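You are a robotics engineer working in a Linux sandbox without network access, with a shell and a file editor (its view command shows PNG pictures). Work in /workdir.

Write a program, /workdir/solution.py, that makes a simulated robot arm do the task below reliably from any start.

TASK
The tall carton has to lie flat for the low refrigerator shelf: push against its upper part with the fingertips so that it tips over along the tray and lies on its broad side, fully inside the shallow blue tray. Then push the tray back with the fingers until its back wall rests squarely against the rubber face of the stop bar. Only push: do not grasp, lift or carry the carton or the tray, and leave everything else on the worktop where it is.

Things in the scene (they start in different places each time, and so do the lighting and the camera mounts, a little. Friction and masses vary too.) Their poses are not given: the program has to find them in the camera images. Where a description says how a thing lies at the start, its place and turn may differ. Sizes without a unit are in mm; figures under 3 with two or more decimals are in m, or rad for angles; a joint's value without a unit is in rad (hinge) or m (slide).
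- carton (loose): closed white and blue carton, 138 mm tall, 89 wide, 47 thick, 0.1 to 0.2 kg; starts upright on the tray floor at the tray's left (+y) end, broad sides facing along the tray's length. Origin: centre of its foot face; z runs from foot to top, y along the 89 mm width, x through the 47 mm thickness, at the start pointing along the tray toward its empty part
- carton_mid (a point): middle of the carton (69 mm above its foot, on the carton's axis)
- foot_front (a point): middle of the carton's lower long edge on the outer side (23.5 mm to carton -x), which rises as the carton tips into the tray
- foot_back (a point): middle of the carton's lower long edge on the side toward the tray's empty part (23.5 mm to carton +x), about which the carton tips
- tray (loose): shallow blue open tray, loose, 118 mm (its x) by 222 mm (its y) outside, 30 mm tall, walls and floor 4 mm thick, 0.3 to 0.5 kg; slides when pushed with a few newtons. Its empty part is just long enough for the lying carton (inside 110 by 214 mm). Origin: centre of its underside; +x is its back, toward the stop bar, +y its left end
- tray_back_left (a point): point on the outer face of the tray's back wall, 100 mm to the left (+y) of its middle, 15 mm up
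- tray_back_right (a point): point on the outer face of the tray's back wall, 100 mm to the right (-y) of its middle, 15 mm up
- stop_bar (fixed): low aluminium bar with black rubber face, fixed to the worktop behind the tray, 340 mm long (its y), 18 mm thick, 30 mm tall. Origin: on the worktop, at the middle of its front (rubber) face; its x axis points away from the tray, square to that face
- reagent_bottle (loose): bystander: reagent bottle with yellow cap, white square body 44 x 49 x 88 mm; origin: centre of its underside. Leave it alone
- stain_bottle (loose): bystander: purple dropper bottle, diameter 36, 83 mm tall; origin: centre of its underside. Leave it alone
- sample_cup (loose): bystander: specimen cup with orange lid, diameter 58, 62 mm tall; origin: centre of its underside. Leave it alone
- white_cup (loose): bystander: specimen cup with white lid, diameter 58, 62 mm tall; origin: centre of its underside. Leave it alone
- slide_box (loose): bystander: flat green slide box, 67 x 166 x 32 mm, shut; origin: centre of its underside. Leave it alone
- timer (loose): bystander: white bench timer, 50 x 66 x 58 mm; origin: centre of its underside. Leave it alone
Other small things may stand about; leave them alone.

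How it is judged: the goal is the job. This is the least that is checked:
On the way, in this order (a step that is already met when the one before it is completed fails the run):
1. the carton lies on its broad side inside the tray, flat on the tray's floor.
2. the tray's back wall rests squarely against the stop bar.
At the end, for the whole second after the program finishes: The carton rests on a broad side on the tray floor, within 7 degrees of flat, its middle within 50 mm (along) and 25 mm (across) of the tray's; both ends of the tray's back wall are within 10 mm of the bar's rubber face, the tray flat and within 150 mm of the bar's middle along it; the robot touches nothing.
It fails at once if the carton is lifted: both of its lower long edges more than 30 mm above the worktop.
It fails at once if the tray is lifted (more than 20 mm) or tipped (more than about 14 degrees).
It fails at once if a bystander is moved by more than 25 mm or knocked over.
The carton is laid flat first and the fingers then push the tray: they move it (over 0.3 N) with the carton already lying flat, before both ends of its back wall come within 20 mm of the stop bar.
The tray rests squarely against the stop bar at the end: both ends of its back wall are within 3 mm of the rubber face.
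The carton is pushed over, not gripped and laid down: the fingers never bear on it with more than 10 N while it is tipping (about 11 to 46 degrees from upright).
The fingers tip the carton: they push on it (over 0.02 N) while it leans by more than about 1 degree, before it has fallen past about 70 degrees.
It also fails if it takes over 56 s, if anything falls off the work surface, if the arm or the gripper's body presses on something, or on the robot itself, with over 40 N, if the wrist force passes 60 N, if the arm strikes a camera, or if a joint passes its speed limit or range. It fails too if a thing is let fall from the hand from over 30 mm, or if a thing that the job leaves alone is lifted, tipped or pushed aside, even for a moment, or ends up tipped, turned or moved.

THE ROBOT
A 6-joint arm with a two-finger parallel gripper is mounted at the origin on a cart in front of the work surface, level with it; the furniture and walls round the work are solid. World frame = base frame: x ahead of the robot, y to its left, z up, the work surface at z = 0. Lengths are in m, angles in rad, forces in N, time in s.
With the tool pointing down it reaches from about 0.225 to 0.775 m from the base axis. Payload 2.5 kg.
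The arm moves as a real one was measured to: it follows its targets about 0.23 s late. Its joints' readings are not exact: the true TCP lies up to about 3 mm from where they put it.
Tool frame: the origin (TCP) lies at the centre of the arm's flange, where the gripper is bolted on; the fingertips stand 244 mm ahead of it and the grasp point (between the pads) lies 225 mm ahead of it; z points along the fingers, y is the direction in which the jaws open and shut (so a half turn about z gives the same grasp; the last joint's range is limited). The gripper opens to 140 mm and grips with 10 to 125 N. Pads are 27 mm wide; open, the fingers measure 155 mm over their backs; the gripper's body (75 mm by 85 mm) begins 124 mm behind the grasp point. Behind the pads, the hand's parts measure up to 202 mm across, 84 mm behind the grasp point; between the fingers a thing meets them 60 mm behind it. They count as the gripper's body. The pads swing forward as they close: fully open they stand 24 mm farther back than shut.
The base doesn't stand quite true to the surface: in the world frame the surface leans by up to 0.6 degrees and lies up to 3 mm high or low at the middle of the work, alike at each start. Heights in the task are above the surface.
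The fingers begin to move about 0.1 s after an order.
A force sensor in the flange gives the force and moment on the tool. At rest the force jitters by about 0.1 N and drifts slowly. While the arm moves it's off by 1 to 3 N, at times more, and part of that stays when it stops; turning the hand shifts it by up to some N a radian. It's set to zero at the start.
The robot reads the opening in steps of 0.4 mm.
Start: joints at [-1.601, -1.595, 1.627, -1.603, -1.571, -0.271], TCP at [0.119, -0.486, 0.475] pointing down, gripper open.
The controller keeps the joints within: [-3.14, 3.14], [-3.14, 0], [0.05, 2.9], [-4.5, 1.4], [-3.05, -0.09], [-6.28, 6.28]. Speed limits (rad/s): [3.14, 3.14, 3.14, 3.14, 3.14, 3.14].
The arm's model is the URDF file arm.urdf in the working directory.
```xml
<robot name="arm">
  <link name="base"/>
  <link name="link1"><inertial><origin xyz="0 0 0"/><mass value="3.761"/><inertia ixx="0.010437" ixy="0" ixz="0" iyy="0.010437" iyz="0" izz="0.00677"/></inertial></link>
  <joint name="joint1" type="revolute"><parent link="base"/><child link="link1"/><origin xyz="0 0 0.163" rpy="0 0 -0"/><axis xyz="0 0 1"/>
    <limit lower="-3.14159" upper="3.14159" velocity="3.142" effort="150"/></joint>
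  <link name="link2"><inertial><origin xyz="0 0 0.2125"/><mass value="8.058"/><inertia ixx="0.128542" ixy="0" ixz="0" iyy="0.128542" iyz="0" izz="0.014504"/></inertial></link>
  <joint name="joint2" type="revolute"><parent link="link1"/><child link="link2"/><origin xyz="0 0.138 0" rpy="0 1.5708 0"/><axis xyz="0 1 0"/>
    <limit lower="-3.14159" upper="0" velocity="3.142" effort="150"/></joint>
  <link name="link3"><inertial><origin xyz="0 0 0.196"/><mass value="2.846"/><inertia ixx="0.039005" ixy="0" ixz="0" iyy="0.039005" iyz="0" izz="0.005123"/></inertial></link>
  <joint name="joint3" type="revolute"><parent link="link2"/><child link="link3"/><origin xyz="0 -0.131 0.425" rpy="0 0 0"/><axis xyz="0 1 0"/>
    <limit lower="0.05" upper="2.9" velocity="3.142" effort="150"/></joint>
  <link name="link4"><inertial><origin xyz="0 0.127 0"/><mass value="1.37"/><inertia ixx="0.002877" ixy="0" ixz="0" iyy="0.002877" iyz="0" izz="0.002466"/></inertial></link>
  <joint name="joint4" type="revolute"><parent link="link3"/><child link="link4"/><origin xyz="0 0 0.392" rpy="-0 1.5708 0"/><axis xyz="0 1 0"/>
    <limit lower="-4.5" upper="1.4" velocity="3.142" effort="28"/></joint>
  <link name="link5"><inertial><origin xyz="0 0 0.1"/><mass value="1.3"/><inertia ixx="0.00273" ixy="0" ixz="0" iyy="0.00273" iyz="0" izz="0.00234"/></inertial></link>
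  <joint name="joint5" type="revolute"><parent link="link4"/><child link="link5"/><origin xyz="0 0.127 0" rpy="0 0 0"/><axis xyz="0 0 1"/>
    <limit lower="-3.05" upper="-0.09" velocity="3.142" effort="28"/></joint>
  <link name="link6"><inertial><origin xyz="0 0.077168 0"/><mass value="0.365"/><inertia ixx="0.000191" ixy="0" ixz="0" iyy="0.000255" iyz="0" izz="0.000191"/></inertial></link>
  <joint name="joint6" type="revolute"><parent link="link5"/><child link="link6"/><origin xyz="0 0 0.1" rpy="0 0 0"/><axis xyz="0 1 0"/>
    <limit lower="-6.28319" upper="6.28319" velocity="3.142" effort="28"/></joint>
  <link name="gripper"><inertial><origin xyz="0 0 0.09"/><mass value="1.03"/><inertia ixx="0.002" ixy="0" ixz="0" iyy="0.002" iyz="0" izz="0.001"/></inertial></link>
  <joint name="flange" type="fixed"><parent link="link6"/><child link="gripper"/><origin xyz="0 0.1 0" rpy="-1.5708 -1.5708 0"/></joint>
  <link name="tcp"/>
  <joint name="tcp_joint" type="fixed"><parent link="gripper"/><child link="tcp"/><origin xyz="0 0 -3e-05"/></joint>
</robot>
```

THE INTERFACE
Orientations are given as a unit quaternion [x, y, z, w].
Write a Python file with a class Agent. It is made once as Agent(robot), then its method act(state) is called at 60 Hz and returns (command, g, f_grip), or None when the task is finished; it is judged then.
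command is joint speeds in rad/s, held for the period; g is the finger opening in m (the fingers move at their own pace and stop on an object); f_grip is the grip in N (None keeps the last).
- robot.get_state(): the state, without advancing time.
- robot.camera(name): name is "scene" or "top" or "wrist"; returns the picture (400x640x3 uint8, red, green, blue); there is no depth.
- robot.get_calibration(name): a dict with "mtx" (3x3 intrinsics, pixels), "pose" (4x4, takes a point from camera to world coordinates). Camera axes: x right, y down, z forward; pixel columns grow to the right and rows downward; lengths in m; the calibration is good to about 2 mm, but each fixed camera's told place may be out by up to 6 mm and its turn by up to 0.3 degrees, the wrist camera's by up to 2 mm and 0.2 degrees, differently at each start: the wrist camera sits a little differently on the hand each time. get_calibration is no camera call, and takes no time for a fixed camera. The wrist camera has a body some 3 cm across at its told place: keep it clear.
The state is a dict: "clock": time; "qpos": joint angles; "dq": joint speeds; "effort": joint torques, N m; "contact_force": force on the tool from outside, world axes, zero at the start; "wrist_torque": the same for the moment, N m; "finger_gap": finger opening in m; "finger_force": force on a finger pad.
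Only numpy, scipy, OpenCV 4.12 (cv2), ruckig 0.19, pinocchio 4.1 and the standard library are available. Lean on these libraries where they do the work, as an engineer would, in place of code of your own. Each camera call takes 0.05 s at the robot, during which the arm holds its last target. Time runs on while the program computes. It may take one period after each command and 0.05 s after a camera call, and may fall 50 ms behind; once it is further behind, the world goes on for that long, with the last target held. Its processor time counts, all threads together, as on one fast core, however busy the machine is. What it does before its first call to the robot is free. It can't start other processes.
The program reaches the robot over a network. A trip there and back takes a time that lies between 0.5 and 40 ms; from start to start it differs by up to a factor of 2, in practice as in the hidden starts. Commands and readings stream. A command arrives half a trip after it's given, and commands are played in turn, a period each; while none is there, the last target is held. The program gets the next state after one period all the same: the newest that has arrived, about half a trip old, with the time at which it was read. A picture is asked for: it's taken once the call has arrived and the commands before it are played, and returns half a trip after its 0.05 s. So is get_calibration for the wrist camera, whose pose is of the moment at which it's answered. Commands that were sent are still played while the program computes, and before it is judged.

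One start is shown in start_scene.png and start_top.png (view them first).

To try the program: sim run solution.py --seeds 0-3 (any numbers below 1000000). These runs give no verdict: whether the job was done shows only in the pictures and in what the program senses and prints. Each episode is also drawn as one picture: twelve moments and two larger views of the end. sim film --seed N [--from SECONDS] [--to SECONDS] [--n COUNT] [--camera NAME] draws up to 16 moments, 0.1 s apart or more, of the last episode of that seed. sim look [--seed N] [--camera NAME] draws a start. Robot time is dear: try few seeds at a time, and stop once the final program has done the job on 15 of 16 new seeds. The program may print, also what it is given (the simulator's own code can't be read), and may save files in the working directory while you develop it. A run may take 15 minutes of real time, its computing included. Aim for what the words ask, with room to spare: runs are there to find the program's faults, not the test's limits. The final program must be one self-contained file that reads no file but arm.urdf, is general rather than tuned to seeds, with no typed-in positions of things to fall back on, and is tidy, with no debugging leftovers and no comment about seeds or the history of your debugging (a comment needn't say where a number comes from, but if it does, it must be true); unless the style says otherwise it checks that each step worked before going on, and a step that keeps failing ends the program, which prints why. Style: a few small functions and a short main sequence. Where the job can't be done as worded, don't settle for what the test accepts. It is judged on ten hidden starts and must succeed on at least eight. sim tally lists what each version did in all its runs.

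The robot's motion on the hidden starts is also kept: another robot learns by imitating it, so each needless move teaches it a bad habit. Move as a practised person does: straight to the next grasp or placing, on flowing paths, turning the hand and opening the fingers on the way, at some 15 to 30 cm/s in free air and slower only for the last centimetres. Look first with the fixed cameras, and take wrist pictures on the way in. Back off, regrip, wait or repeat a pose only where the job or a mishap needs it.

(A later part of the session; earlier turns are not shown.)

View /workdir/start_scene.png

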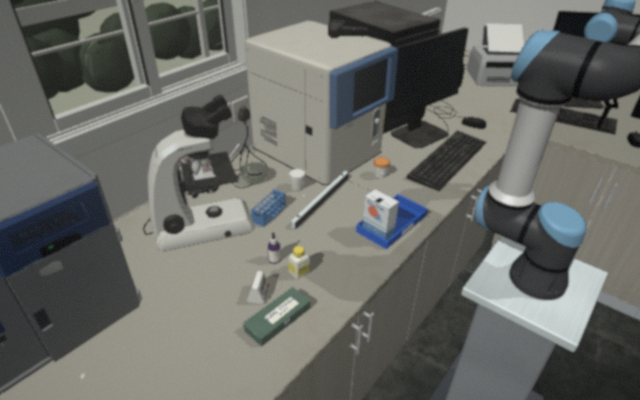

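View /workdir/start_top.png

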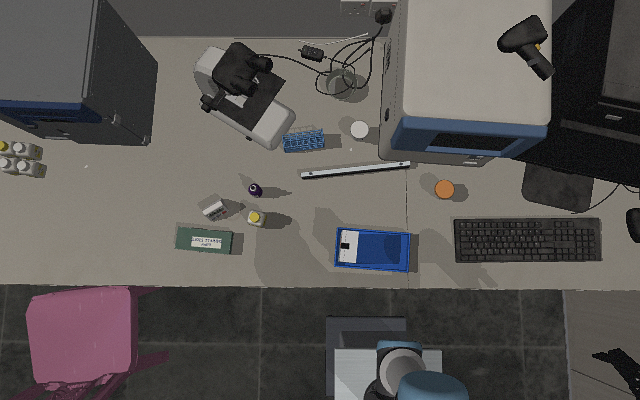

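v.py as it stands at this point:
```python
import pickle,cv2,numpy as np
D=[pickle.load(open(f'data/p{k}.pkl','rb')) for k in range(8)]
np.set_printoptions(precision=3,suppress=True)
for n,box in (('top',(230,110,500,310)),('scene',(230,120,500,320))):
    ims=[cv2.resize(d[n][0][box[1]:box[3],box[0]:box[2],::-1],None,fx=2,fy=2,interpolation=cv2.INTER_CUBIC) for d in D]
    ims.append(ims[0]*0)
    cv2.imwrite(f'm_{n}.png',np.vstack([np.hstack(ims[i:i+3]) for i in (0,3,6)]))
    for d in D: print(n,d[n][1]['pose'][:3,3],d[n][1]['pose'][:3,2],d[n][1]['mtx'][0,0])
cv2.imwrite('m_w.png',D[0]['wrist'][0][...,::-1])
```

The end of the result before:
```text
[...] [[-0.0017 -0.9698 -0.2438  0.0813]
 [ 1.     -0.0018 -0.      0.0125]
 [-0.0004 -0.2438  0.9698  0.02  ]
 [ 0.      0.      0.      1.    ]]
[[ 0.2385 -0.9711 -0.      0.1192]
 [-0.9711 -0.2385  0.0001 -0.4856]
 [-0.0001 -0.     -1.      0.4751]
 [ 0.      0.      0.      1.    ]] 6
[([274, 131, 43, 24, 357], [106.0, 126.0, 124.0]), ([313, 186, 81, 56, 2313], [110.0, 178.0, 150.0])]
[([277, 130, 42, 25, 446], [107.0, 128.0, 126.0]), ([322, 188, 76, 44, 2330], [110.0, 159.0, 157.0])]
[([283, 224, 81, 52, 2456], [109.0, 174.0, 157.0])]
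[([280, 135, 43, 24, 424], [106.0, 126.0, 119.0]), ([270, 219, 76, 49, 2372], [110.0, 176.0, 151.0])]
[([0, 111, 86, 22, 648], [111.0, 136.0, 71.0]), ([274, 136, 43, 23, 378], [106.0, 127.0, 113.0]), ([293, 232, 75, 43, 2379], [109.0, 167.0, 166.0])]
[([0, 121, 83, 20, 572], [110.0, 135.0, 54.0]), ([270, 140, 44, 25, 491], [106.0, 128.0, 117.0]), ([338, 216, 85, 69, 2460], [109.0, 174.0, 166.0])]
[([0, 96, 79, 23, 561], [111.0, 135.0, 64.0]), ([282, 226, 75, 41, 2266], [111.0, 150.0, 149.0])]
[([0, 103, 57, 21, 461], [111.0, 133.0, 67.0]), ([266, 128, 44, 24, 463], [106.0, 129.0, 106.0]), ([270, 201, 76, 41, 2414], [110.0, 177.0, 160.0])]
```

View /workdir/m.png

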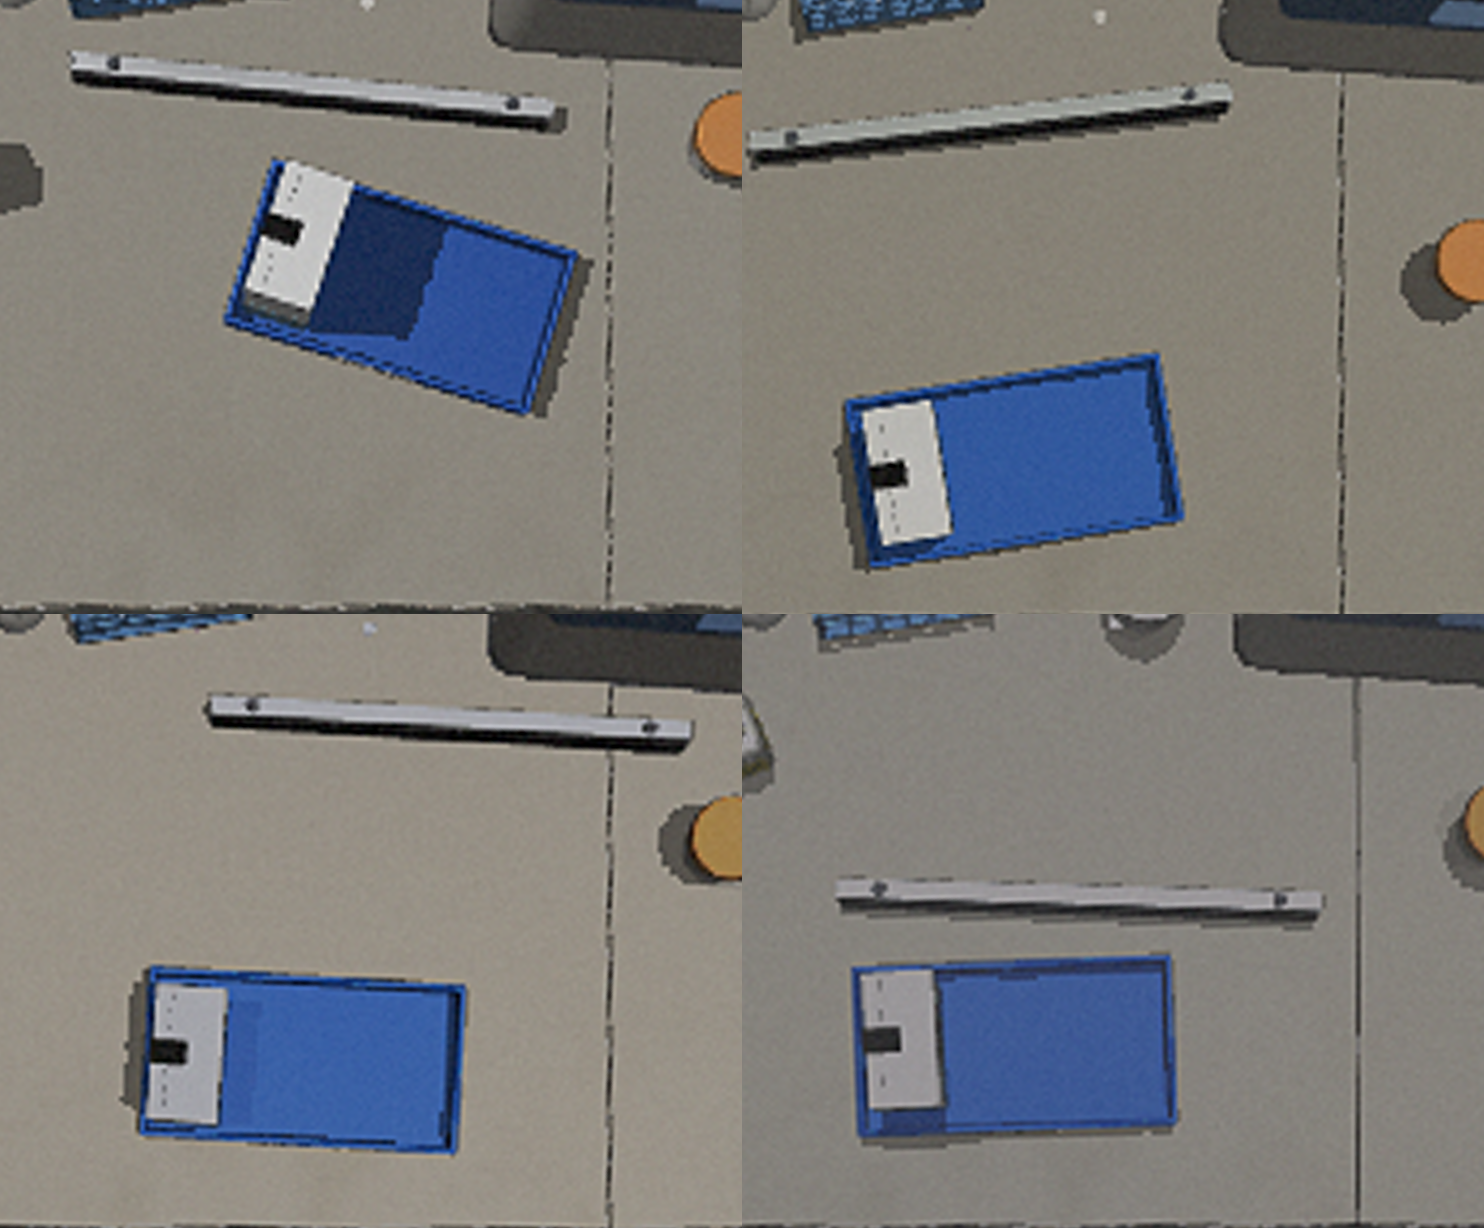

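```bash
cd /workdir; cat > solution.py <<'E'
"""Tip the carton over into the tray, then push the tray against the stop bar.

A pose on the worktop is (x, y, yaw). A hand pose is (x, y, z, yaw) of the
flange, with the tool pointing down and the jaws along the pose's y axis.
"""
import cv2
import numpy as np
import pinocchio as pin
from scipy.ndimage import convolve1d

cv2.setNumThreads(1)
DT = 1 / 60
LAG = 0.23

CARTON_THICK, CARTON_WIDE, CARTON_TALL = 0.047, 0.089, 0.138
TRAY_WIDE, TRAY_LONG, RIM, WALL = 0.118, 0.222, 0.030, 0.004
BAR_LONG, BAR_THICK, BAR_TALL, RUBBER = 0.340, 0.018, 0.030, 0.004
OPEN, TIP_SHUT, TIP_OPEN, PAD_WIDE, FINGER_THICK = 0.140, 0.244, 0.220, 0.027, 0.010

FAST, TIPPING, PUSHING, CREEP = 0.28, 0.07, 0.10, 0.006


class Failure(Exception):
    """A step did not work and the program cannot put it right."""


# ---------------------------------------------------------------- geometry

def turn(yaw):
    return pin.rpy.rpyToMatrix(0, 0, yaw)[:2, :2]


def offset(pose, x, y, yaw=0.0):
    """The pose that lies at (x, y, yaw) in the frame of `pose`."""
    return np.r_[pose[:2] + turn(pose[2]) @ (x, y), pose[2] + yaw]


def relative(pose, frame):
    """`pose` expressed in `frame`."""
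    return np.r_[turn(-frame[2]) @ (pose[:2] - frame[:2]), pose[2] - frame[2]]


def hand(pose, z):
    return np.array([pose[0], pose[1], z, pose[2]])


# -------------------------------------------------------------- perception

def look(robot, name):
    """A picture and the 3x4 matrix that projects world points into it."""
    image, calibration = robot.camera(name), robot.get_calibration(name)
    return image, calibration["mtx"] @ np.linalg.inv(calibration["pose"])[:3]


def rectify(image, projection, pose, z, half, res):
    """Map of the plane at height z round `pose`: columns along its x, rows along its y."""
    n = np.round(np.array(half) / res).astype(int)
    plane = np.zeros((4, 3))
    plane[:2, :2] = turn(pose[2]) * res
    plane[:, 2] = *offset(pose, *(-n * res))[:2], z, 1
    return cv2.warpPerspective(image, projection @ plane, tuple(2 * n + 1),
                               flags=cv2.INTER_LINEAR | cv2.WARP_INVERSE_MAP)


def match(image, projection, z, pattern, guess, reach, yaws, res):
    """Best pose near `guess`, and its score, of a flat pattern at height z.

    A pattern is a list of weighted rectangles (x0, x1, y0, y1, weight).
    """
    pattern = np.array(pattern)
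    n = np.ceil(np.abs(pattern[:, :4]).max(0).reshape(2, 2).max(1) / res).astype(int)
    x, y = (np.arange(-k, k + 1) * res for k in n)

    def cover(t, lo, hi):
        return np.clip(np.minimum(t - lo, hi - t) / res + 0.5, 0, 1)

    kernel = sum(w * np.outer(cover(y, y0, y1), cover(x, x0, x1)) for x0, x1, y0, y1, w in pattern)
    kernel = np.float32(kernel / kernel[kernel > 0].sum())
    steps = np.round(np.array(reach) / res)
    found = []
    for yaw in yaws:
        frame = offset(guess, 0, 0, yaw)
        patch = rectify(image, projection, frame, z, (n + steps) * res, res)
        _, score, _, at = cv2.minMaxLoc(cv2.matchTemplate(patch, kernel, cv2.TM_CCORR))
        found.append((offset(frame, *((at - steps) * res)), score))
    return max(found, key=lambda f: f[1])


def spread(limit, step):
    return np.radians(np.arange(-limit, limit + step / 2, step))


def outline(size_x, size_y, band):
    """Pattern for a rectangle that is brighter just inside its edge than just outside."""
    x, y = size_x / 2, size_y / 2
    return [(-x - d, x + d, -y - d, y + d, w) for d, w in ((-band, -1), (0, 2), (band, -1))]


def blueness(image):
    """1 for the tray's saturated blue, in light or shade; 0 for anything grey."""
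    red, _, blue = cv2.split(np.float32(image))
    return np.clip(((blue - red) / (blue + 15) - 0.1) / 0.3, 0, 1)


def brightness(image):
    return np.float32(image[..., 0]) / 255


def spot_tray(view):
    """Rough pose of the solid blue patch that has the tray's size."""
    image, projection = view
    res, half, centre = 0.003, (0.4, 0.8), np.array([0.4, 0.0, 0.0])
    mask = rectify(blueness(image), projection, centre, RIM, half, res) > 0.6
    contours, _ = cv2.findContours(np.uint8(mask), cv2.RETR_EXTERNAL, cv2.CHAIN_APPROX_SIMPLE)
    for contour in sorted(contours, key=cv2.contourArea, reverse=True):
        middle, size, angle = cv2.minAreaRect(contour)
        if np.allclose(np.sort(size) * res, (TRAY_WIDE, TRAY_LONG), atol=0.02):
            yaw = (angle + 90 * (size[0] > size[1]) + 90) % 180 - 90
            return offset(centre, *(np.array(middle) * res - half), np.radians(yaw))
    raise Failure("the tray is not in view")


def find_tray(view, guess):
    image, projection = view
    blue, pattern = blueness(image), outline(TRAY_WIDE, TRAY_LONG, WALL)
    pose, _ = match(blue, projection, RIM, pattern, guess, (0.03, 0.03), spread(8, 2), 0.003)
    pose, score = match(blue, projection, RIM, pattern, pose, (0.004, 0.004), spread(1.5, 0.5), 0.001)
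    print('tray', pose, score)
    return pose


def find_upright_carton(view, tray):
    """Pose of the carton's white top, with the axes of the tray."""
    image, projection = view
    guess = offset(tray, 0, TRAY_LONG / 2 - WALL - CARTON_THICK / 2)
    pose, score = match(brightness(image), projection, WALL + CARTON_TALL,
                        outline(CARTON_WIDE, CARTON_THICK, 0.006), guess, (0.015, 0.025), spread(6, 1.5), 0.0015)
    print('carton', relative(pose, tray), score)
    return pose


def find_bar(view, guess, reach, yaw_range):
    """Pose of the bar, from the light strip of its top beside the black one of its rubber."""
    image, projection = view
    end = BAR_LONG / 2
    pattern = [(RUBBER - 0.007, RUBBER, -end, end, -1), (RUBBER, RUBBER + 0.007, -end, end, 1)]
    light = brightness(image)
    pose, _ = match(light, projection, BAR_TALL, pattern, guess, reach, spread(yaw_range, 2), 0.004)
    pose, score = match(light, projection, BAR_TALL, pattern, pose, (0.005, 0.02), spread(1.5, 0.3), 0.001)
    print('bar', pose, score)
    return pose


# ------------------------------------------------------------------ motion

def path(start, legs, blend=0.45):
    """Hand poses, one per period, along straight legs (pose, speed) with rounded corners."""
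    points = np.array([start] + [pose for pose, _ in legs])
    lengths = np.linalg.norm(np.diff(points, axis=0) * (1, 1, 1, 0.1), axis=1)
    times = np.r_[0, np.cumsum(lengths / [speed for _, speed in legs])]
    clock = np.arange(-blend / 2, times[-1] + blend / 2 + DT, DT)
    poses = np.column_stack([np.interp(clock, times, column) for column in points.T])
    window = np.hanning(2 * int(blend / DT / 2) + 1)
    return convolve1d(poses, window / window.sum(), axis=0, mode="nearest")


class Arm:
    """Streams hand poses as joint speeds. Its moves are generators of commands."""

    def __init__(self):
        self.model = pin.buildModelFromUrdf("arm.urdf")
        self.data = self.model.createData()
        self.tcp = self.model.getFrameId("tcp")
        self.state = self.target = None
        self.gap = OPEN

    def flange(self, q):
        pin.framesForwardKinematics(self.model, self.data, q)
        return self.data.oMf[self.tcp]

    def pose(self, q=None):
        """Hand pose at the joint angles q, by default the commanded ones."""
        flange = self.flange(self.target if q is None else q)
        return np.r_[flange.translation, np.arctan2(flange.rotation[1, 0], flange.rotation[0, 0])]

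    def command(self, pose):
        goal = pin.SE3(pin.rpy.rpyToMatrix(np.pi, 0, pose[3]), pose[:3])
        q = self.target.copy()
        for _ in range(2):
            error = pin.log6(self.flange(q).actInv(goal)).vector
            q += np.linalg.solve(pin.computeFrameJacobian(self.model, self.data, q, self.tcp), error)
        speed = (q - self.target) / DT
        speed /= max(1, np.abs(speed).max() / 2.0)
        self.target = self.target + speed * DT
        return speed, self.gap, 20.0

    def move(self, legs):
        for pose in path(self.pose(), legs):
            yield self.command(pose)

    def hold(self, seconds):
        for _ in range(round(seconds / DT)):
            yield np.zeros(6), self.gap, 20.0


# ----------------------------------------------------------------- the job

def tip_carton(arm, carton):
    top = WALL + CARTON_TALL + TIP_SHUT
    face = CARTON_THICK / 2 + FINGER_THICK
    behind = offset(carton, 0, face + 0.035)
    arm.gap = 0.0
    yield from arm.move([(hand(offset(carton, 0, -0.02), top + 0.035), FAST),
                         (hand(behind, top + 0.025), FAST),
                         (hand(behind, top - 0.024), 0.18),
                         (hand(offset(carton, 0, face + 0.012), top - 0.024), 0.15),
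                         (hand(offset(carton, 0, face - 0.065), top - 0.016), TIPPING)])
    yield from arm.hold(0.5)


def push_tray(arm, tray, bar):
    wall = -(TRAY_WIDE + PAD_WIDE) / 2
    z = TIP_OPEN + 0.014
    side = relative(tray, bar)[1]
    goal = offset(bar, -TRAY_WIDE / 2, side)
    front = offset(tray, wall - 0.022, 0)
    arm.gap = OPEN
    yield from arm.move([(hand(front, z + 0.075), 0.22), (hand(front, z), 0.18),
                         (hand(offset(tray, wall, 0), z), PUSHING),
                         (hand(offset(goal, wall - 0.012, 0), z), PUSHING)])
    yield from arm.hold(0.3)
    f0 = arm.state["contact_force"].copy()
    for d in np.arange(-0.012, 0.015, CREEP * DT):
        yield arm.command(hand(offset(goal, wall + d, 0), z))
        if -(arm.state["contact_force"] - f0)[0] > 6:
            break
    print('stop', d, arm.state['clock'])
    yield from arm.hold(0.5)
    away = offset(goal, wall - 0.02, 0)
    yield from arm.move([(hand(away, z + 0.005), PUSHING), (hand(away, z + 0.11), 0.2)])
    yield from arm.hold(0.3)


def job(robot, arm):
    view = look(robot, "top")
    tray = find_tray(view, spot_tray(view))
    carton = find_upright_carton(view, tray)
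    bar = find_bar(view, np.r_[tray[:2] + (0.2, 0), 0], (0.16, 0.2), 20)
    yield from tip_carton(arm, carton)
    view = look(robot, "wrist")
    tray2 = find_tray(view, tray)
    yield from push_tray(arm, tray2, bar + np.r_[(tray2 - tray)[:2], 0])
    view = look(robot, "wrist")


class Agent:
    def __init__(self, robot):
        self.arm = Arm()
        self.job = job(robot, self.arm)

    def act(self, state):
        self.arm.state = state
        if self.arm.target is None:
            self.arm.target = np.array(state["qpos"])
        try:
            return next(self.job, None)
        except Failure as reason:
            print(f"Stopped: {reason}.")
            return None
E
cat > off.py <<'E'
import pickle,time,numpy as np,solution as S
np.set_printoptions(precision=4,suppress=True)
for k in range(8):
    d=pickle.load(open(f'data/p{k}.pkl','rb'));im,c=d['top']
    v=(im,c['mtx']@np.linalg.inv(c['pose'])[:3]);t=time.time()
    tr=S.find_tray(v,S.spot_tray(v));S.find_upright_carton(v,tr);b=S.find_bar(v,np.r_[tr[:2]+(.2,0),0],(.16,.2),20)
    print(k,S.relative(tr,b),time.time()-t)
E
python off.py
cat > mkdbg.py <<'E'
# builds dbg.py = solution + a recorder of pictures and states
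src=open('solution.py').read()
src+='''

import pickle, hashlib
np.set_printoptions(precision=4, suppress=True)
class _R:
    def __init__(s, r): s.r=r; s.pics=[]
    def camera(s, n):
        im=s.r.camera(n); s.pics.append([n, im, None, s.t]); return im
    def get_calibration(s, n):
        c=s.r.get_calibration(n)
        if s.pics: s.pics[-1][2]=c
        return c
    def get_state(s): return s.r.get_state()
_A=Agent
class Agent(_A):
    def __init__(s, r):
        s.rec=_R(r); s.log=[]; super().__init__(s.rec)
    def act(s, st):
        s.rec.t=st['clock']
        out=super().act(st)
        s.log.append((st, s.arm.target.copy()))
        if out is None:
            tag=hashlib.md5(s.rec.pics[0][2]['pose'].tobytes()).hexdigest()[:5]
            pickle.dump((s.rec.pics, s.log), open(f'data/r_{tag}.pkl','wb')); print('saved', tag)
        return out
'''
open('dbg.py','w').write(src)
E
```

```text
tray [ 0.5586  0.0899 -0.2915] 0.6537240147590637
carton [-0.0002  0.076  -0.0262] 0.366094172000885
bar [ 0.6897  0.1525 -0.0995] 0.501468300819397
0 [-0.1243 -0.0753 -0.192 ] 0.08626151084899902
tray [ 0.5697  0.0694 -0.0601] 0.6697041392326355
carton [0.0045 0.073  0.    ] 0.2532709836959839
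bar [0.6732 0.1381 0.0192] 0.5121492743492126
1 [-0.1048 -0.0667 -0.0793] 0.07895612716674805
tray [0.438  0.1797 0.1477] 0.8068239092826843
carton [0.0015 0.0715 0.    ] 0.44689252972602844
bar [0.6684 0.196  0.1047] 0.4485163688659668
2 [-0.2309  0.0079  0.043 ] 0.0735769271850586
tray [0.4929 0.2437 0.1244] 0.6332641243934631
carton [-0.0003  0.0775 -0.0524] 0.22655001282691956
bar [ 0.6644  0.1558 -0.1187] 0.5429924130439758
3 [-0.1808  0.067   0.243 ] 0.07253050804138184
tray [ 0.4478  0.1581 -0.0599] 0.8032087683677673
carton [-0.0047  0.0776 -0.0262] 0.3291676938533783
bar [ 0.6768  0.0558 -0.0541] 0.4913925528526306
4 [-0.2342  0.0897 -0.0058] 0.07218766212463379
tray [ 0.4682  0.0087 -0.4845] 0.7460141181945801
carton [0.006 0.076 0.   ] 0.22598744928836823
bar [ 0.645   0.0655 -0.1047] 0.5055961012840271
5 [-0.1699 -0.0749 -0.3798] 0.07314467430114746
tray [0.4578 0.1802 0.0416] 0.7113081216812134
carton [0.0018 0.0715 0.0262] 0.24480167031288147
bar [ 0.5532  0.1358 -0.0297] 0.3722758889198303
6 [-0.0967  0.0415  0.0713] 0.07481694221496582
tray [0.535 0.204 0.   ] 0.7054681181907654
carton [ 0.0027  0.0729 -0.0262] 0.2401578426361084
bar [ 0.6855  0.1273 -0.0646] 0.5038718581199646
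7 [-0.1552  0.0669  0.0646] 0.07503485679626465
```

```bash
cd /workdir; python mkdbg.py; sim run dbg.py --seeds 0-0; ls pics data
```

```text
seed 0: ran (15.4 s)
  peaks (forces smoothed over 0.04 s; joint_speed as a share of its limit): {'wrist_N': 27.63, 'joint_speed': 0.29}
  printed:
    tray [0.4929 0.2437 0.1244] 0.6332641243934631
    carton [-0.0003  0.0775 -0.0524] 0.22655001282691956
    bar [ 0.6644  0.1558 -0.1187] 0.5429924130439758
    tray [0.4878 0.244  0.1156] 0.47404202818870544
    stop 0.003999999999999903 11.9167
    saved 4623c
seed 0 drawn, picture: /workdir/pics/film_9_0.png
1 run
data:
p0.pkl
p1.pkl
p2.pkl
p3.pkl
p4.pkl
p5.pkl
p6.pkl
p7.pkl
r_4623c.pkl

pics:
film_9_0.png
```

View /workdir/pics/film_9_0.png

```bash
cd /workdir; cat > an.py <<'E'
import pickle,sys,cv2,numpy as np,solution as S
np.set_printoptions(precision=4,suppress=True,linewidth=150)
pics,log=pickle.load(open(f'data/r_{sys.argv[1]}.pkl','rb'))
w=[cv2.resize(p[1][...,::-1],None,fx=1.4,fy=1.4) for p in pics if p[0]=='wrist']
cv2.imwrite('m.png',np.hstack(w))
a=S.Arm()
t0,t1,step=float(sys.argv[2]),float(sys.argv[3]),int(sys.argv[4])
for st,q in log[::step]:
    if t0<=st['clock']<=t1: print(f"{st['clock']:.2f}",a.pose(q),a.pose(st['qpos']),st['contact_force'].round(1),st['wrist_torque'].round(2),round(st['finger_gap'],3))
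E
python an.py 4623c 0 20 8
```

View /workdir/m.png

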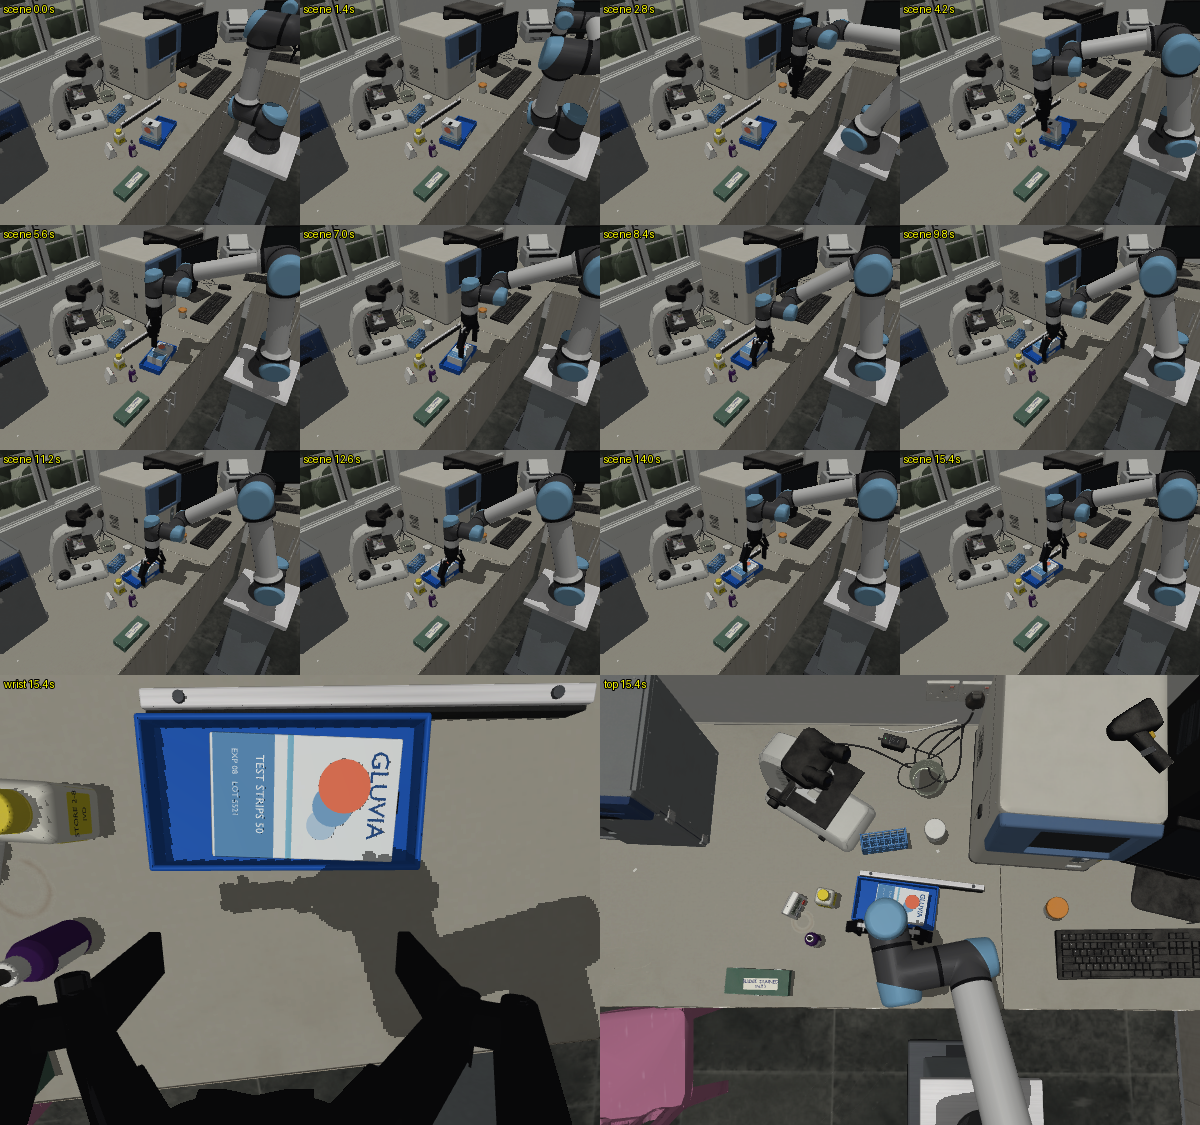

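```text
0.00 [ 0.1192 -0.4856  0.4751 -1.33  ] [ 0.1192 -0.4856  0.4751 -1.33  ] [0. 0. 0.] [-0. -0.  0.] 0.14
0.20 [ 0.1198 -0.4845  0.475  -1.328 ] [ 0.1192 -0.4856  0.4751 -1.33  ] [-0.3 -0.1 -0.3] [ 0.    0.01 -0.  ] 0.14
0.33 [ 0.1259 -0.4713  0.4741 -1.3045] [ 0.1194 -0.4853  0.4751 -1.3295] [-0.4 -0.5 -0.3] [-0.07  0.02 -0.01] 0.109
0.47 [ 0.1396 -0.4418  0.4721 -1.2518] [ 0.1213 -0.4811  0.4747 -1.322 ] [-1.1 -1.1 -0.7] [-0.15  0.1  -0.01] 0.076
0.60 [ 0.1551 -0.4084  0.4698 -1.1924] [ 0.1286 -0.4658  0.4737 -1.2945] [-1.7 -1.4 -0.1] [-0.14  0.08 -0.01] 0.043
0.73 [ 0.1706 -0.3751  0.4675 -1.1329] [ 0.141  -0.4401  0.4724 -1.2486] [-1.9 -1.  -0.4] [-0.04  0.04  0.  ] 0.009
0.87 [ 0.1861 -0.3417  0.4652 -1.0734] [ 0.1556 -0.4094  0.4705 -1.1941] [-1.8 -0.8 -0.8] [-0.02  0.06 -0.01] 0.0
1.00 [ 0.2016 -0.3083  0.4629 -1.0139] [ 0.171  -0.377   0.4684 -1.1361] [-1.7  0.2 -1. ] [-0.01  0.08  0.01] 0.0
1.13 [ 0.217  -0.275   0.4606 -0.9544] [ 0.1865 -0.3439  0.4661 -1.0773] [-1.6  0.8 -0.6] [-0.    0.09  0.01] 0.0
1.27 [ 0.2325 -0.2416  0.4583 -0.8949] [ 0.2022 -0.3106  0.4637 -1.0179] [-3.2  0.2 -0.3] [-0.   0.1  0. ] 0.0
1.40 [ 0.248  -0.2083  0.456  -0.8354] [ 0.2178 -0.2773  0.4613 -0.9585] [-3.1  1.7 -0.7] [0.01 0.11 0.01] 0.0
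1.53 [ 0.2635 -0.1749  0.4537 -0.7759] [ 0.2334 -0.2441  0.4589 -0.899 ] [-4.7  0.6 -0.8] [-0.    0.14  0.01] 0.0
1.67 [ 0.279  -0.1415  0.4514 -0.7164] [ 0.249  -0.2108  0.4565 -0.8395] [-3.4 -0.9  0. ] [0.01 0.16 0.02] 0.0
1.80 [ 0.2945 -0.1082  0.4491 -0.6569] [ 0.2646 -0.1776  0.454  -0.7801] [-5.1 -0.2 -0.6] [-0.04  0.14  0.02] 0.0
1.93 [ 0.31   -0.0748  0.4468 -0.5974] [ 0.2801 -0.1444  0.4517 -0.7205] [-3.6 -0.5  0.6] [-0.03  0.16  0.03] 0.0
2.07 [ 0.3255 -0.0414  0.4445 -0.5379] [ 0.2955 -0.1112  0.4493 -0.661 ] [-5.  -1.7 -0.9] [-0.04  0.19  0.02] 0.0
2.20 [ 0.341  -0.0081  0.4422 -0.4785] [ 0.3109 -0.0781  0.4471 -0.6014] [-7.2 -1.2 -0.1] [-0.02  0.21  0.03] 0.0
2.33 [ 0.3565  0.0253  0.4399 -0.419 ] [ 0.3263 -0.045   0.4449 -0.542 ] [-5.4  0.4 -0.2] [-0.05  0.2   0.03] 0.0
2.47 [ 0.372   0.0586  0.4376 -0.3595] [ 0.3417 -0.0118  0.4427 -0.4823] [-6.3 -1.1  0. ] [-0.06  0.21  0.03] 0.0
2.60 [ 0.3875  0.092   0.4353 -0.3   ] [ 0.3571  0.0214  0.4405 -0.4228] [-7.2 -3.  -0.5] [-0.08  0.22  0.03] 0.0
2.73 [ 0.403   0.1254  0.4331 -0.2405] [ 0.3725  0.0546  0.4384 -0.3632] [-6.  -1.4 -1.9] [-0.09  0.23  0.04] 0.0
2.87 [ 0.4185  0.1587  0.4308 -0.181 ] [ 0.388   0.088   0.4362 -0.3038] [-7.2 -3.5  0.2] [-0.1   0.24  0.05] 0.0
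3.00 [ 0.434   0.1921  0.4285 -0.1215] [ 0.4034  0.1213  0.434  -0.2444] [-8.3 -4.9  0.4] [-0.11  0.25  0.04] 0.0
3.13 [ 0.4495  0.2254  0.4262 -0.062 ] [ 0.4188  0.1548  0.4318 -0.1849] [-8.1 -3.3 -0.1] [-0.13  0.26  0.06] 0.0
3.27 [ 0.465   0.2588  0.4239 -0.0025] [ 0.4343  0.1883  0.4296 -0.1253] [-7.7 -3.8  0.9] [-0.12  0.28  0.06] 0.0
3.40 [0.478  0.2927 0.4213 0.049 ] [ 0.4498  0.2217  0.4274 -0.0659] [-9.2 -4.7  0.6] [-0.13  0.3   0.07] 0.0
3.53 [0.4819 0.3283 0.4178 0.0705] [ 0.4647  0.2554  0.4251 -0.0086] [-7.3 -4.2 -1.8] [-0.16  0.25  0.07] 0.0
3.67 [0.4798 0.3638 0.4129 0.072 ] [0.4756 0.2899 0.4221 0.0353] [-8.7 -4.8 -0.3] [-0.16  0.21  0.07] 0.0
3.80 [0.4783 0.3852 0.4003 0.072 ] [0.48   0.3255 0.4183 0.0583] [-7.8 -5.2  0.8] [-0.13  0.24  0.07] 0.0
3.93 [0.4781 0.3882 0.3791 0.072 ] [0.4801 0.3571 0.4115 0.0676] [-9.4 -3.2 -0.5] [-0.01  0.29  0.07] 0.0
4.07 [0.4786 0.3804 0.3647 0.072 ] [0.4791 0.3764 0.3978 0.071 ] [-8.7 -4.2  1.6] [-0.01  0.3   0.07] 0.0
4.20 [0.4797 0.3661 0.3623 0.072 ] [0.4787 0.382  0.3809 0.072 ] [-8.1 -4.3  0.4] [-0.02  0.28  0.07] 0.0
4.33 [0.4804 0.3551 0.3631 0.072 ] [0.4791 0.3766 0.3694 0.0721] [-9.3 -4.1 -0.7] [-0.1   0.29  0.08] 0.0
4.47 [0.4811 0.3458 0.3641 0.072 ] [0.4798 0.3665 0.365  0.0721] [-8.5 -3.9 -0.7] [-0.16  0.28  0.07] 0.0
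4.60 [0.4818 0.3366 0.3651 0.072 ] [0.4805 0.3562 0.364  0.0719] [-8.3 -4.  -0.2] [-0.16  0.29  0.07] 0.0
4.73 [0.4824 0.3273 0.366  0.072 ] [0.4812 0.3467 0.3644 0.0721] [-8.3 -4.3  0.5] [-0.    0.3   0.08] -0.0
4.87 [0.4831 0.318  0.367  0.072 ] [0.4818 0.3373 0.3652 0.0719] [-8.6 -4.6  0.2] [-0.07  0.3   0.09] -0.0
5.00 [0.4838 0.3088 0.368  0.072 ] [0.4825 0.328  0.3661 0.0721] [-8.4 -4.5 -0.1] [-0.1   0.28  0.08] -0.0
5.13 [0.4845 0.2995 0.3689 0.072 ] [0.4832 0.3187 0.367  0.072 ] [-9.5 -4.7 -1. ] [-0.14  0.28  0.07] -0.0
5.27 [0.485  0.292  0.3697 0.072 ] [0.4838 0.3094 0.368  0.072 ] [-8.1 -5.2 -0.1] [-0.16  0.28  0.07] -0.0
5.40 [0.4852 0.2892 0.37   0.072 ] [0.4845 0.3006 0.3688 0.0719] [-9.  -4.2 -1.1] [-0.18  0.29  0.07] -0.0
5.53 [0.4852 0.2891 0.37   0.072 ] [0.4849 0.2941 0.3695 0.0718] [-8.4 -5.  -0.2] [-0.2   0.28  0.07] -0.0
5.67 [0.4852 0.2891 0.37   0.072 ] [0.4851 0.2909 0.3699 0.0719] [-8.2 -4.5  0.2] [-0.18  0.28  0.07] -0.0
5.80 [0.4852 0.2891 0.37   0.072 ] [0.4852 0.2897 0.37   0.0719] [-8.6 -4.3 -0.4] [-0.16  0.28  0.08] -0.0
5.93 [0.4852 0.2891 0.37   0.072 ] [0.4852 0.2893 0.37   0.072 ] [-8.3 -4.1 -0.4] [-0.16  0.27  0.07] -0.0
6.18 [0.4852 0.2891 0.37   0.072 ] [0.4852 0.2892 0.37   0.0719] [-8.5 -4.2 -0.4] [-0.15  0.28  0.08] -0.0
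6.32 [0.4835 0.288  0.3688 0.0728] [0.4852 0.2892 0.37   0.072 ] [-8.3 -4.3 -0.6] [-0.15  0.28  0.07] 0.006
6.45 [0.4718 0.2809 0.3611 0.0784] [0.4848 0.2889 0.3697 0.0723] [-8.3 -3.9 -0.1] [-0.12  0.24  0.07] 0.039
6.58 [0.4513 0.2683 0.3473 0.0882] [0.4806 0.2863 0.367  0.0743] [-8.3 -4.3  0.5] [-0.08  0.2   0.07] 0.072
6.72 [0.4296 0.255  0.3328 0.0986] [0.4688 0.2788 0.359  0.0799] [-7.6 -5.   1.2] [-0.12  0.23  0.07] 0.106
6.85 [0.4087 0.2422 0.3179 0.1086] [0.4511 0.2678 0.3471 0.0885] [-7.  -4.6  1.6] [-0.12  0.25  0.07] 0.138
6.98 [0.3961 0.2345 0.2994 0.1146] [0.431  0.2554 0.3335 0.0981] [-8.5 -4.7  0.4] [-0.17  0.3   0.08] 0.14
7.12 [0.3939 0.2331 0.2764 0.1156] [0.4128 0.2443 0.318  0.1068] [-9.4 -4.3  1.1] [-0.2   0.36  0.06] 0.14
7.25 [0.3942 0.2332 0.253  0.1156] [0.4017 0.2376 0.2988 0.1121] [-9.6 -5.1 -0.8] [-0.24  0.36  0.08] 0.14
7.38 [0.3989 0.2337 0.2374 0.1156] [0.3972 0.2348 0.2768 0.1144] [-8.8 -5.   0.3] [-0.19  0.32  0.08] 0.14
7.52 [0.4102 0.2349 0.234  0.1132] [0.3969 0.2339 0.2561 0.1152] [-8.9 -5.  -0.6] [-0.18  0.34  0.08] 0.14
7.65 [0.4234 0.2359 0.234  0.0979] [0.4017 0.2342 0.2429 0.1149] [-9.7 -5.5 -0.6] [-0.17  0.34  0.08] 0.14
7.78 [0.4364 0.2364 0.234  0.0713] [0.4113 0.235  0.2372 0.1092] [-8.8 -4.1 -0.8] [-0.15  0.32  0.08] 0.14
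7.92 [0.4494 0.2369 0.234  0.0433] [0.423  0.2359 0.2352 0.0938] [-11.   -2.5   1.7] [0.15 0.87 0.22] 0.14
8.05 [0.4625 0.2374 0.234  0.0153] [0.4357 0.2364 0.2345 0.0706] [-11.3  -3.8   1.3] [-0.02  1.    0.13] 0.14
8.18 [ 0.4755  0.2378  0.234  -0.0127] [0.4486 0.237  0.2343 0.0444] [-11.3  -3.8   2.3] [-0.03  1.    0.13] 0.14
8.32 [ 0.4885  0.2383  0.234  -0.0407] [0.4615 0.2375 0.2342 0.017 ] [-10.9  -4.3   1.5] [-0.05  0.92  0.12] 0.14
8.45 [ 0.5015  0.2388  0.234  -0.0687] [ 0.4746  0.2379  0.2341 -0.0109] [-11.1  -3.7   0.6] [-0.08  0.84  0.1 ] 0.14
8.58 [ 0.5143  0.2392  0.234  -0.0961] [ 0.4876  0.2384  0.234  -0.0388] [-9.9 -3.6 -2. ] [-0.13  0.75  0.09] 0.14
8.72 [ 0.5228  0.2395  0.234  -0.1145] [ 0.5005  0.2388  0.2339 -0.0666] [-9.3 -4.  -0.6] [-0.1   0.7   0.09] 0.14
8.85 [ 0.5248  0.2396  0.234  -0.1186] [ 0.5122  0.2392  0.2339 -0.0917] [-9.9 -3.  -1.9] [-0.07  0.63  0.09] 0.14
8.98 [ 0.5248  0.2396  0.234  -0.1187] [ 0.5197  0.2395  0.2339 -0.1077] [-9.8 -3.7  0.3] [-0.09  0.71  0.08] 0.14
9.12 [ 0.5248  0.2396  0.234  -0.1187] [ 0.5229  0.2396  0.2339 -0.1148] [-10.   -3.6  -0.3] [-0.1   0.76  0.08] 0.14
9.25 [ 0.5249  0.2396  0.234  -0.1187] [ 0.5241  0.2396  0.2338 -0.1173] [-10.   -3.2   0.2] [-0.09  0.77  0.08] 0.14
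9.38 [ 0.5257  0.2395  0.234  -0.1187] [ 0.5245  0.2397  0.2339 -0.1181] [-9.6 -2.9 -0.2] [-0.09  0.8   0.07] 0.14
9.52 [ 0.5265  0.2394  0.234  -0.1187] [ 0.5249  0.2396  0.2339 -0.1185] [-10.   -3.3  -0.6] [-0.09  0.81  0.07] 0.14
9.65 [ 0.5273  0.2393  0.234  -0.1187] [ 0.5256  0.2396  0.2339 -0.1186] [-10.   -3.8  -0.1] [-0.09  0.82  0.06] 0.14
9.78 [ 0.5281  0.2392  0.234  -0.1187] [ 0.5263  0.2395  0.2339 -0.1186] [-10.1  -3.7  -0.5] [-0.11  0.81  0.07] 0.14
9.92 [ 0.5288  0.2391  0.234  -0.1187] [ 0.5271  0.2394  0.2338 -0.1187] [-10.   -3.4  -0.1] [-0.09  0.81  0.06] 0.14
10.05 [ 0.5296  0.239   0.234  -0.1187] [ 0.5279  0.2393  0.2339 -0.1187] [-10.3  -3.2  -0.6] [-0.08  0.81  0.07] 0.14
10.18 [ 0.5304  0.2389  0.234  -0.1187] [ 0.5287  0.2392  0.2338 -0.1186] [-9.7 -3.  -0.6] [-0.08  0.78  0.07] 0.14
10.32 [ 0.5312  0.2388  0.234  -0.1187] [ 0.5295  0.2391  0.2338 -0.1187] [-9.8 -3.6 -0.6] [-0.09  0.79  0.05] 0.14
10.45 [ 0.532   0.2388  0.234  -0.1187] [ 0.5303  0.239   0.2338 -0.1186] [-9.9 -2.8 -1. ] [-0.06  0.78  0.06] 0.14
10.58 [ 0.5328  0.2387  0.234  -0.1187] [ 0.5311  0.2389  0.2338 -0.1186] [-9.9 -3.1 -0.7] [-0.06  0.78  0.06] 0.14
10.72 [ 0.5336  0.2386  0.234  -0.1187] [ 0.5319  0.2388  0.2338 -0.1187] [-9.7 -3.2 -0.2] [-0.07  0.77  0.06] 0.14
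10.85 [ 0.5344  0.2385  0.234  -0.1187] [ 0.5327  0.2387  0.2338 -0.1187] [-10.   -3.1  -0.8] [-0.07  0.78  0.06] 0.14
10.98 [ 0.5352  0.2384  0.234  -0.1187] [ 0.5335  0.2386  0.2339 -0.1187] [-9.5 -3.  -1.2] [-0.07  0.77  0.06] 0.14
11.12 [ 0.536   0.2383  0.234  -0.1187] [ 0.5343  0.2385  0.2338 -0.1186] [-10.3  -3.5  -1.5] [-0.08  0.77  0.07] 0.14
11.25 [ 0.5368  0.2382  0.234  -0.1187] [ 0.5351  0.2384  0.2338 -0.1187] [-10.1  -3.3  -1.6] [-0.08  0.77  0.06] 0.14
11.38 [ 0.5376  0.2381  0.234  -0.1187] [ 0.5358  0.2383  0.2338 -0.1187] [-10.4  -3.2  -1.5] [-0.07  0.78  0.07] 0.14
11.52 [ 0.5384  0.238   0.234  -0.1187] [ 0.5366  0.2382  0.2338 -0.1186] [-10.   -3.1  -1.7] [-0.07  0.75  0.05] 0.14
11.65 [ 0.5392  0.2379  0.234  -0.1187] [ 0.5374  0.2382  0.2338 -0.1187] [-9.8 -2.9 -1.1] [-0.07  0.75  0.06] 0.14
11.78 [ 0.54    0.2378  0.234  -0.1187] [ 0.5382  0.238   0.2338 -0.1186] [-9.2 -3.3 -1.5] [-0.07  0.74  0.05] 0.14
11.92 [ 0.5407  0.2377  0.234  -0.1187] [ 0.5388  0.238   0.2338 -0.1184] [-16.8  -4.8   4.9] [-0.34  3.03  0.28] 0.14
12.05 [ 0.5407  0.2377  0.234  -0.1187] [ 0.5393  0.2379  0.2337 -0.1181] [-24.7  -6.7  10.4] [-0.6   5.23  0.47] 0.14
12.18 [ 0.5407  0.2377  0.234  -0.1187] [ 0.5396  0.2379  0.2338 -0.1178] [-28.5  -7.7  13.5] [-0.72  6.38  0.58] 0.14
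12.32 [ 0.5407  0.2377  0.234  -0.1187] [ 0.5397  0.2379  0.2338 -0.1178] [-29.9  -8.2  14.3] [-0.77  6.79  0.62] 0.14
12.45 [ 0.5407  0.2377  0.234  -0.1187] [ 0.5397  0.2379  0.2337 -0.1177] [-30.6  -8.4  14.8] [-0.78  6.93  0.63] 0.14
12.58 [ 0.5396  0.2378  0.2342 -0.1187] [ 0.5397  0.2379  0.2337 -0.1178] [-30.5  -8.3  14.8] [-0.78  6.96  0.63] 0.14
12.72 [ 0.5327  0.2387  0.2357 -0.1187] [ 0.5396  0.238   0.2338 -0.1177] [-25.6  -7.2   9.4] [-0.58  5.48  0.65] 0.14
12.85 [ 0.5221  0.2399  0.2413 -0.1187] [ 0.5377  0.2381  0.2344 -0.1186] [-7.7 -3.3  0.1] [-0.11  0.17  0.05] 0.14
12.98 [ 0.5172  0.2405  0.259  -0.1187] [ 0.5311  0.2389  0.2368 -0.1188] [-7.6 -3.8 -0.5] [-0.12  0.24  0.06] 0.14
13.12 [ 0.5168  0.2406  0.285  -0.1187] [ 0.5237  0.2398  0.2449 -0.1187] [-8.8 -2.8 -0.9] [-0.11  0.31  0.06] 0.14
13.25 [ 0.5168  0.2406  0.3116 -0.1187] [ 0.5197  0.2403  0.262  -0.1188] [-8.2 -3.1 -1.2] [-0.12  0.3   0.06] 0.14
13.38 [ 0.5168  0.2406  0.3343 -0.1187] [ 0.5183  0.2406  0.2849 -0.1187] [-7.7 -3.4 -1.3] [-0.12  0.27  0.06] 0.14
13.52 [ 0.5168  0.2406  0.3434 -0.1187] [ 0.5178  0.2407  0.3094 -0.1186] [-8.8 -2.   0. ] [-0.11  0.27  0.06] 0.14
13.65 [ 0.5168  0.2406  0.344  -0.1187] [ 0.5174  0.2407  0.3287 -0.1186] [-8.7 -3.3 -0.3] [-0.12  0.27  0.06] 0.14
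13.78 [ 0.5168  0.2406  0.344  -0.1187] [ 0.5171  0.2406  0.3385 -0.1187] [-8.  -3.2  0.5] [-0.11  0.28  0.06] 0.14
13.92 [ 0.5168  0.2406  0.344  -0.1187] [ 0.5169  0.2406  0.3422 -0.1187] [-8.7 -3.5 -0.3] [-0.11  0.28  0.07] 0.14
```

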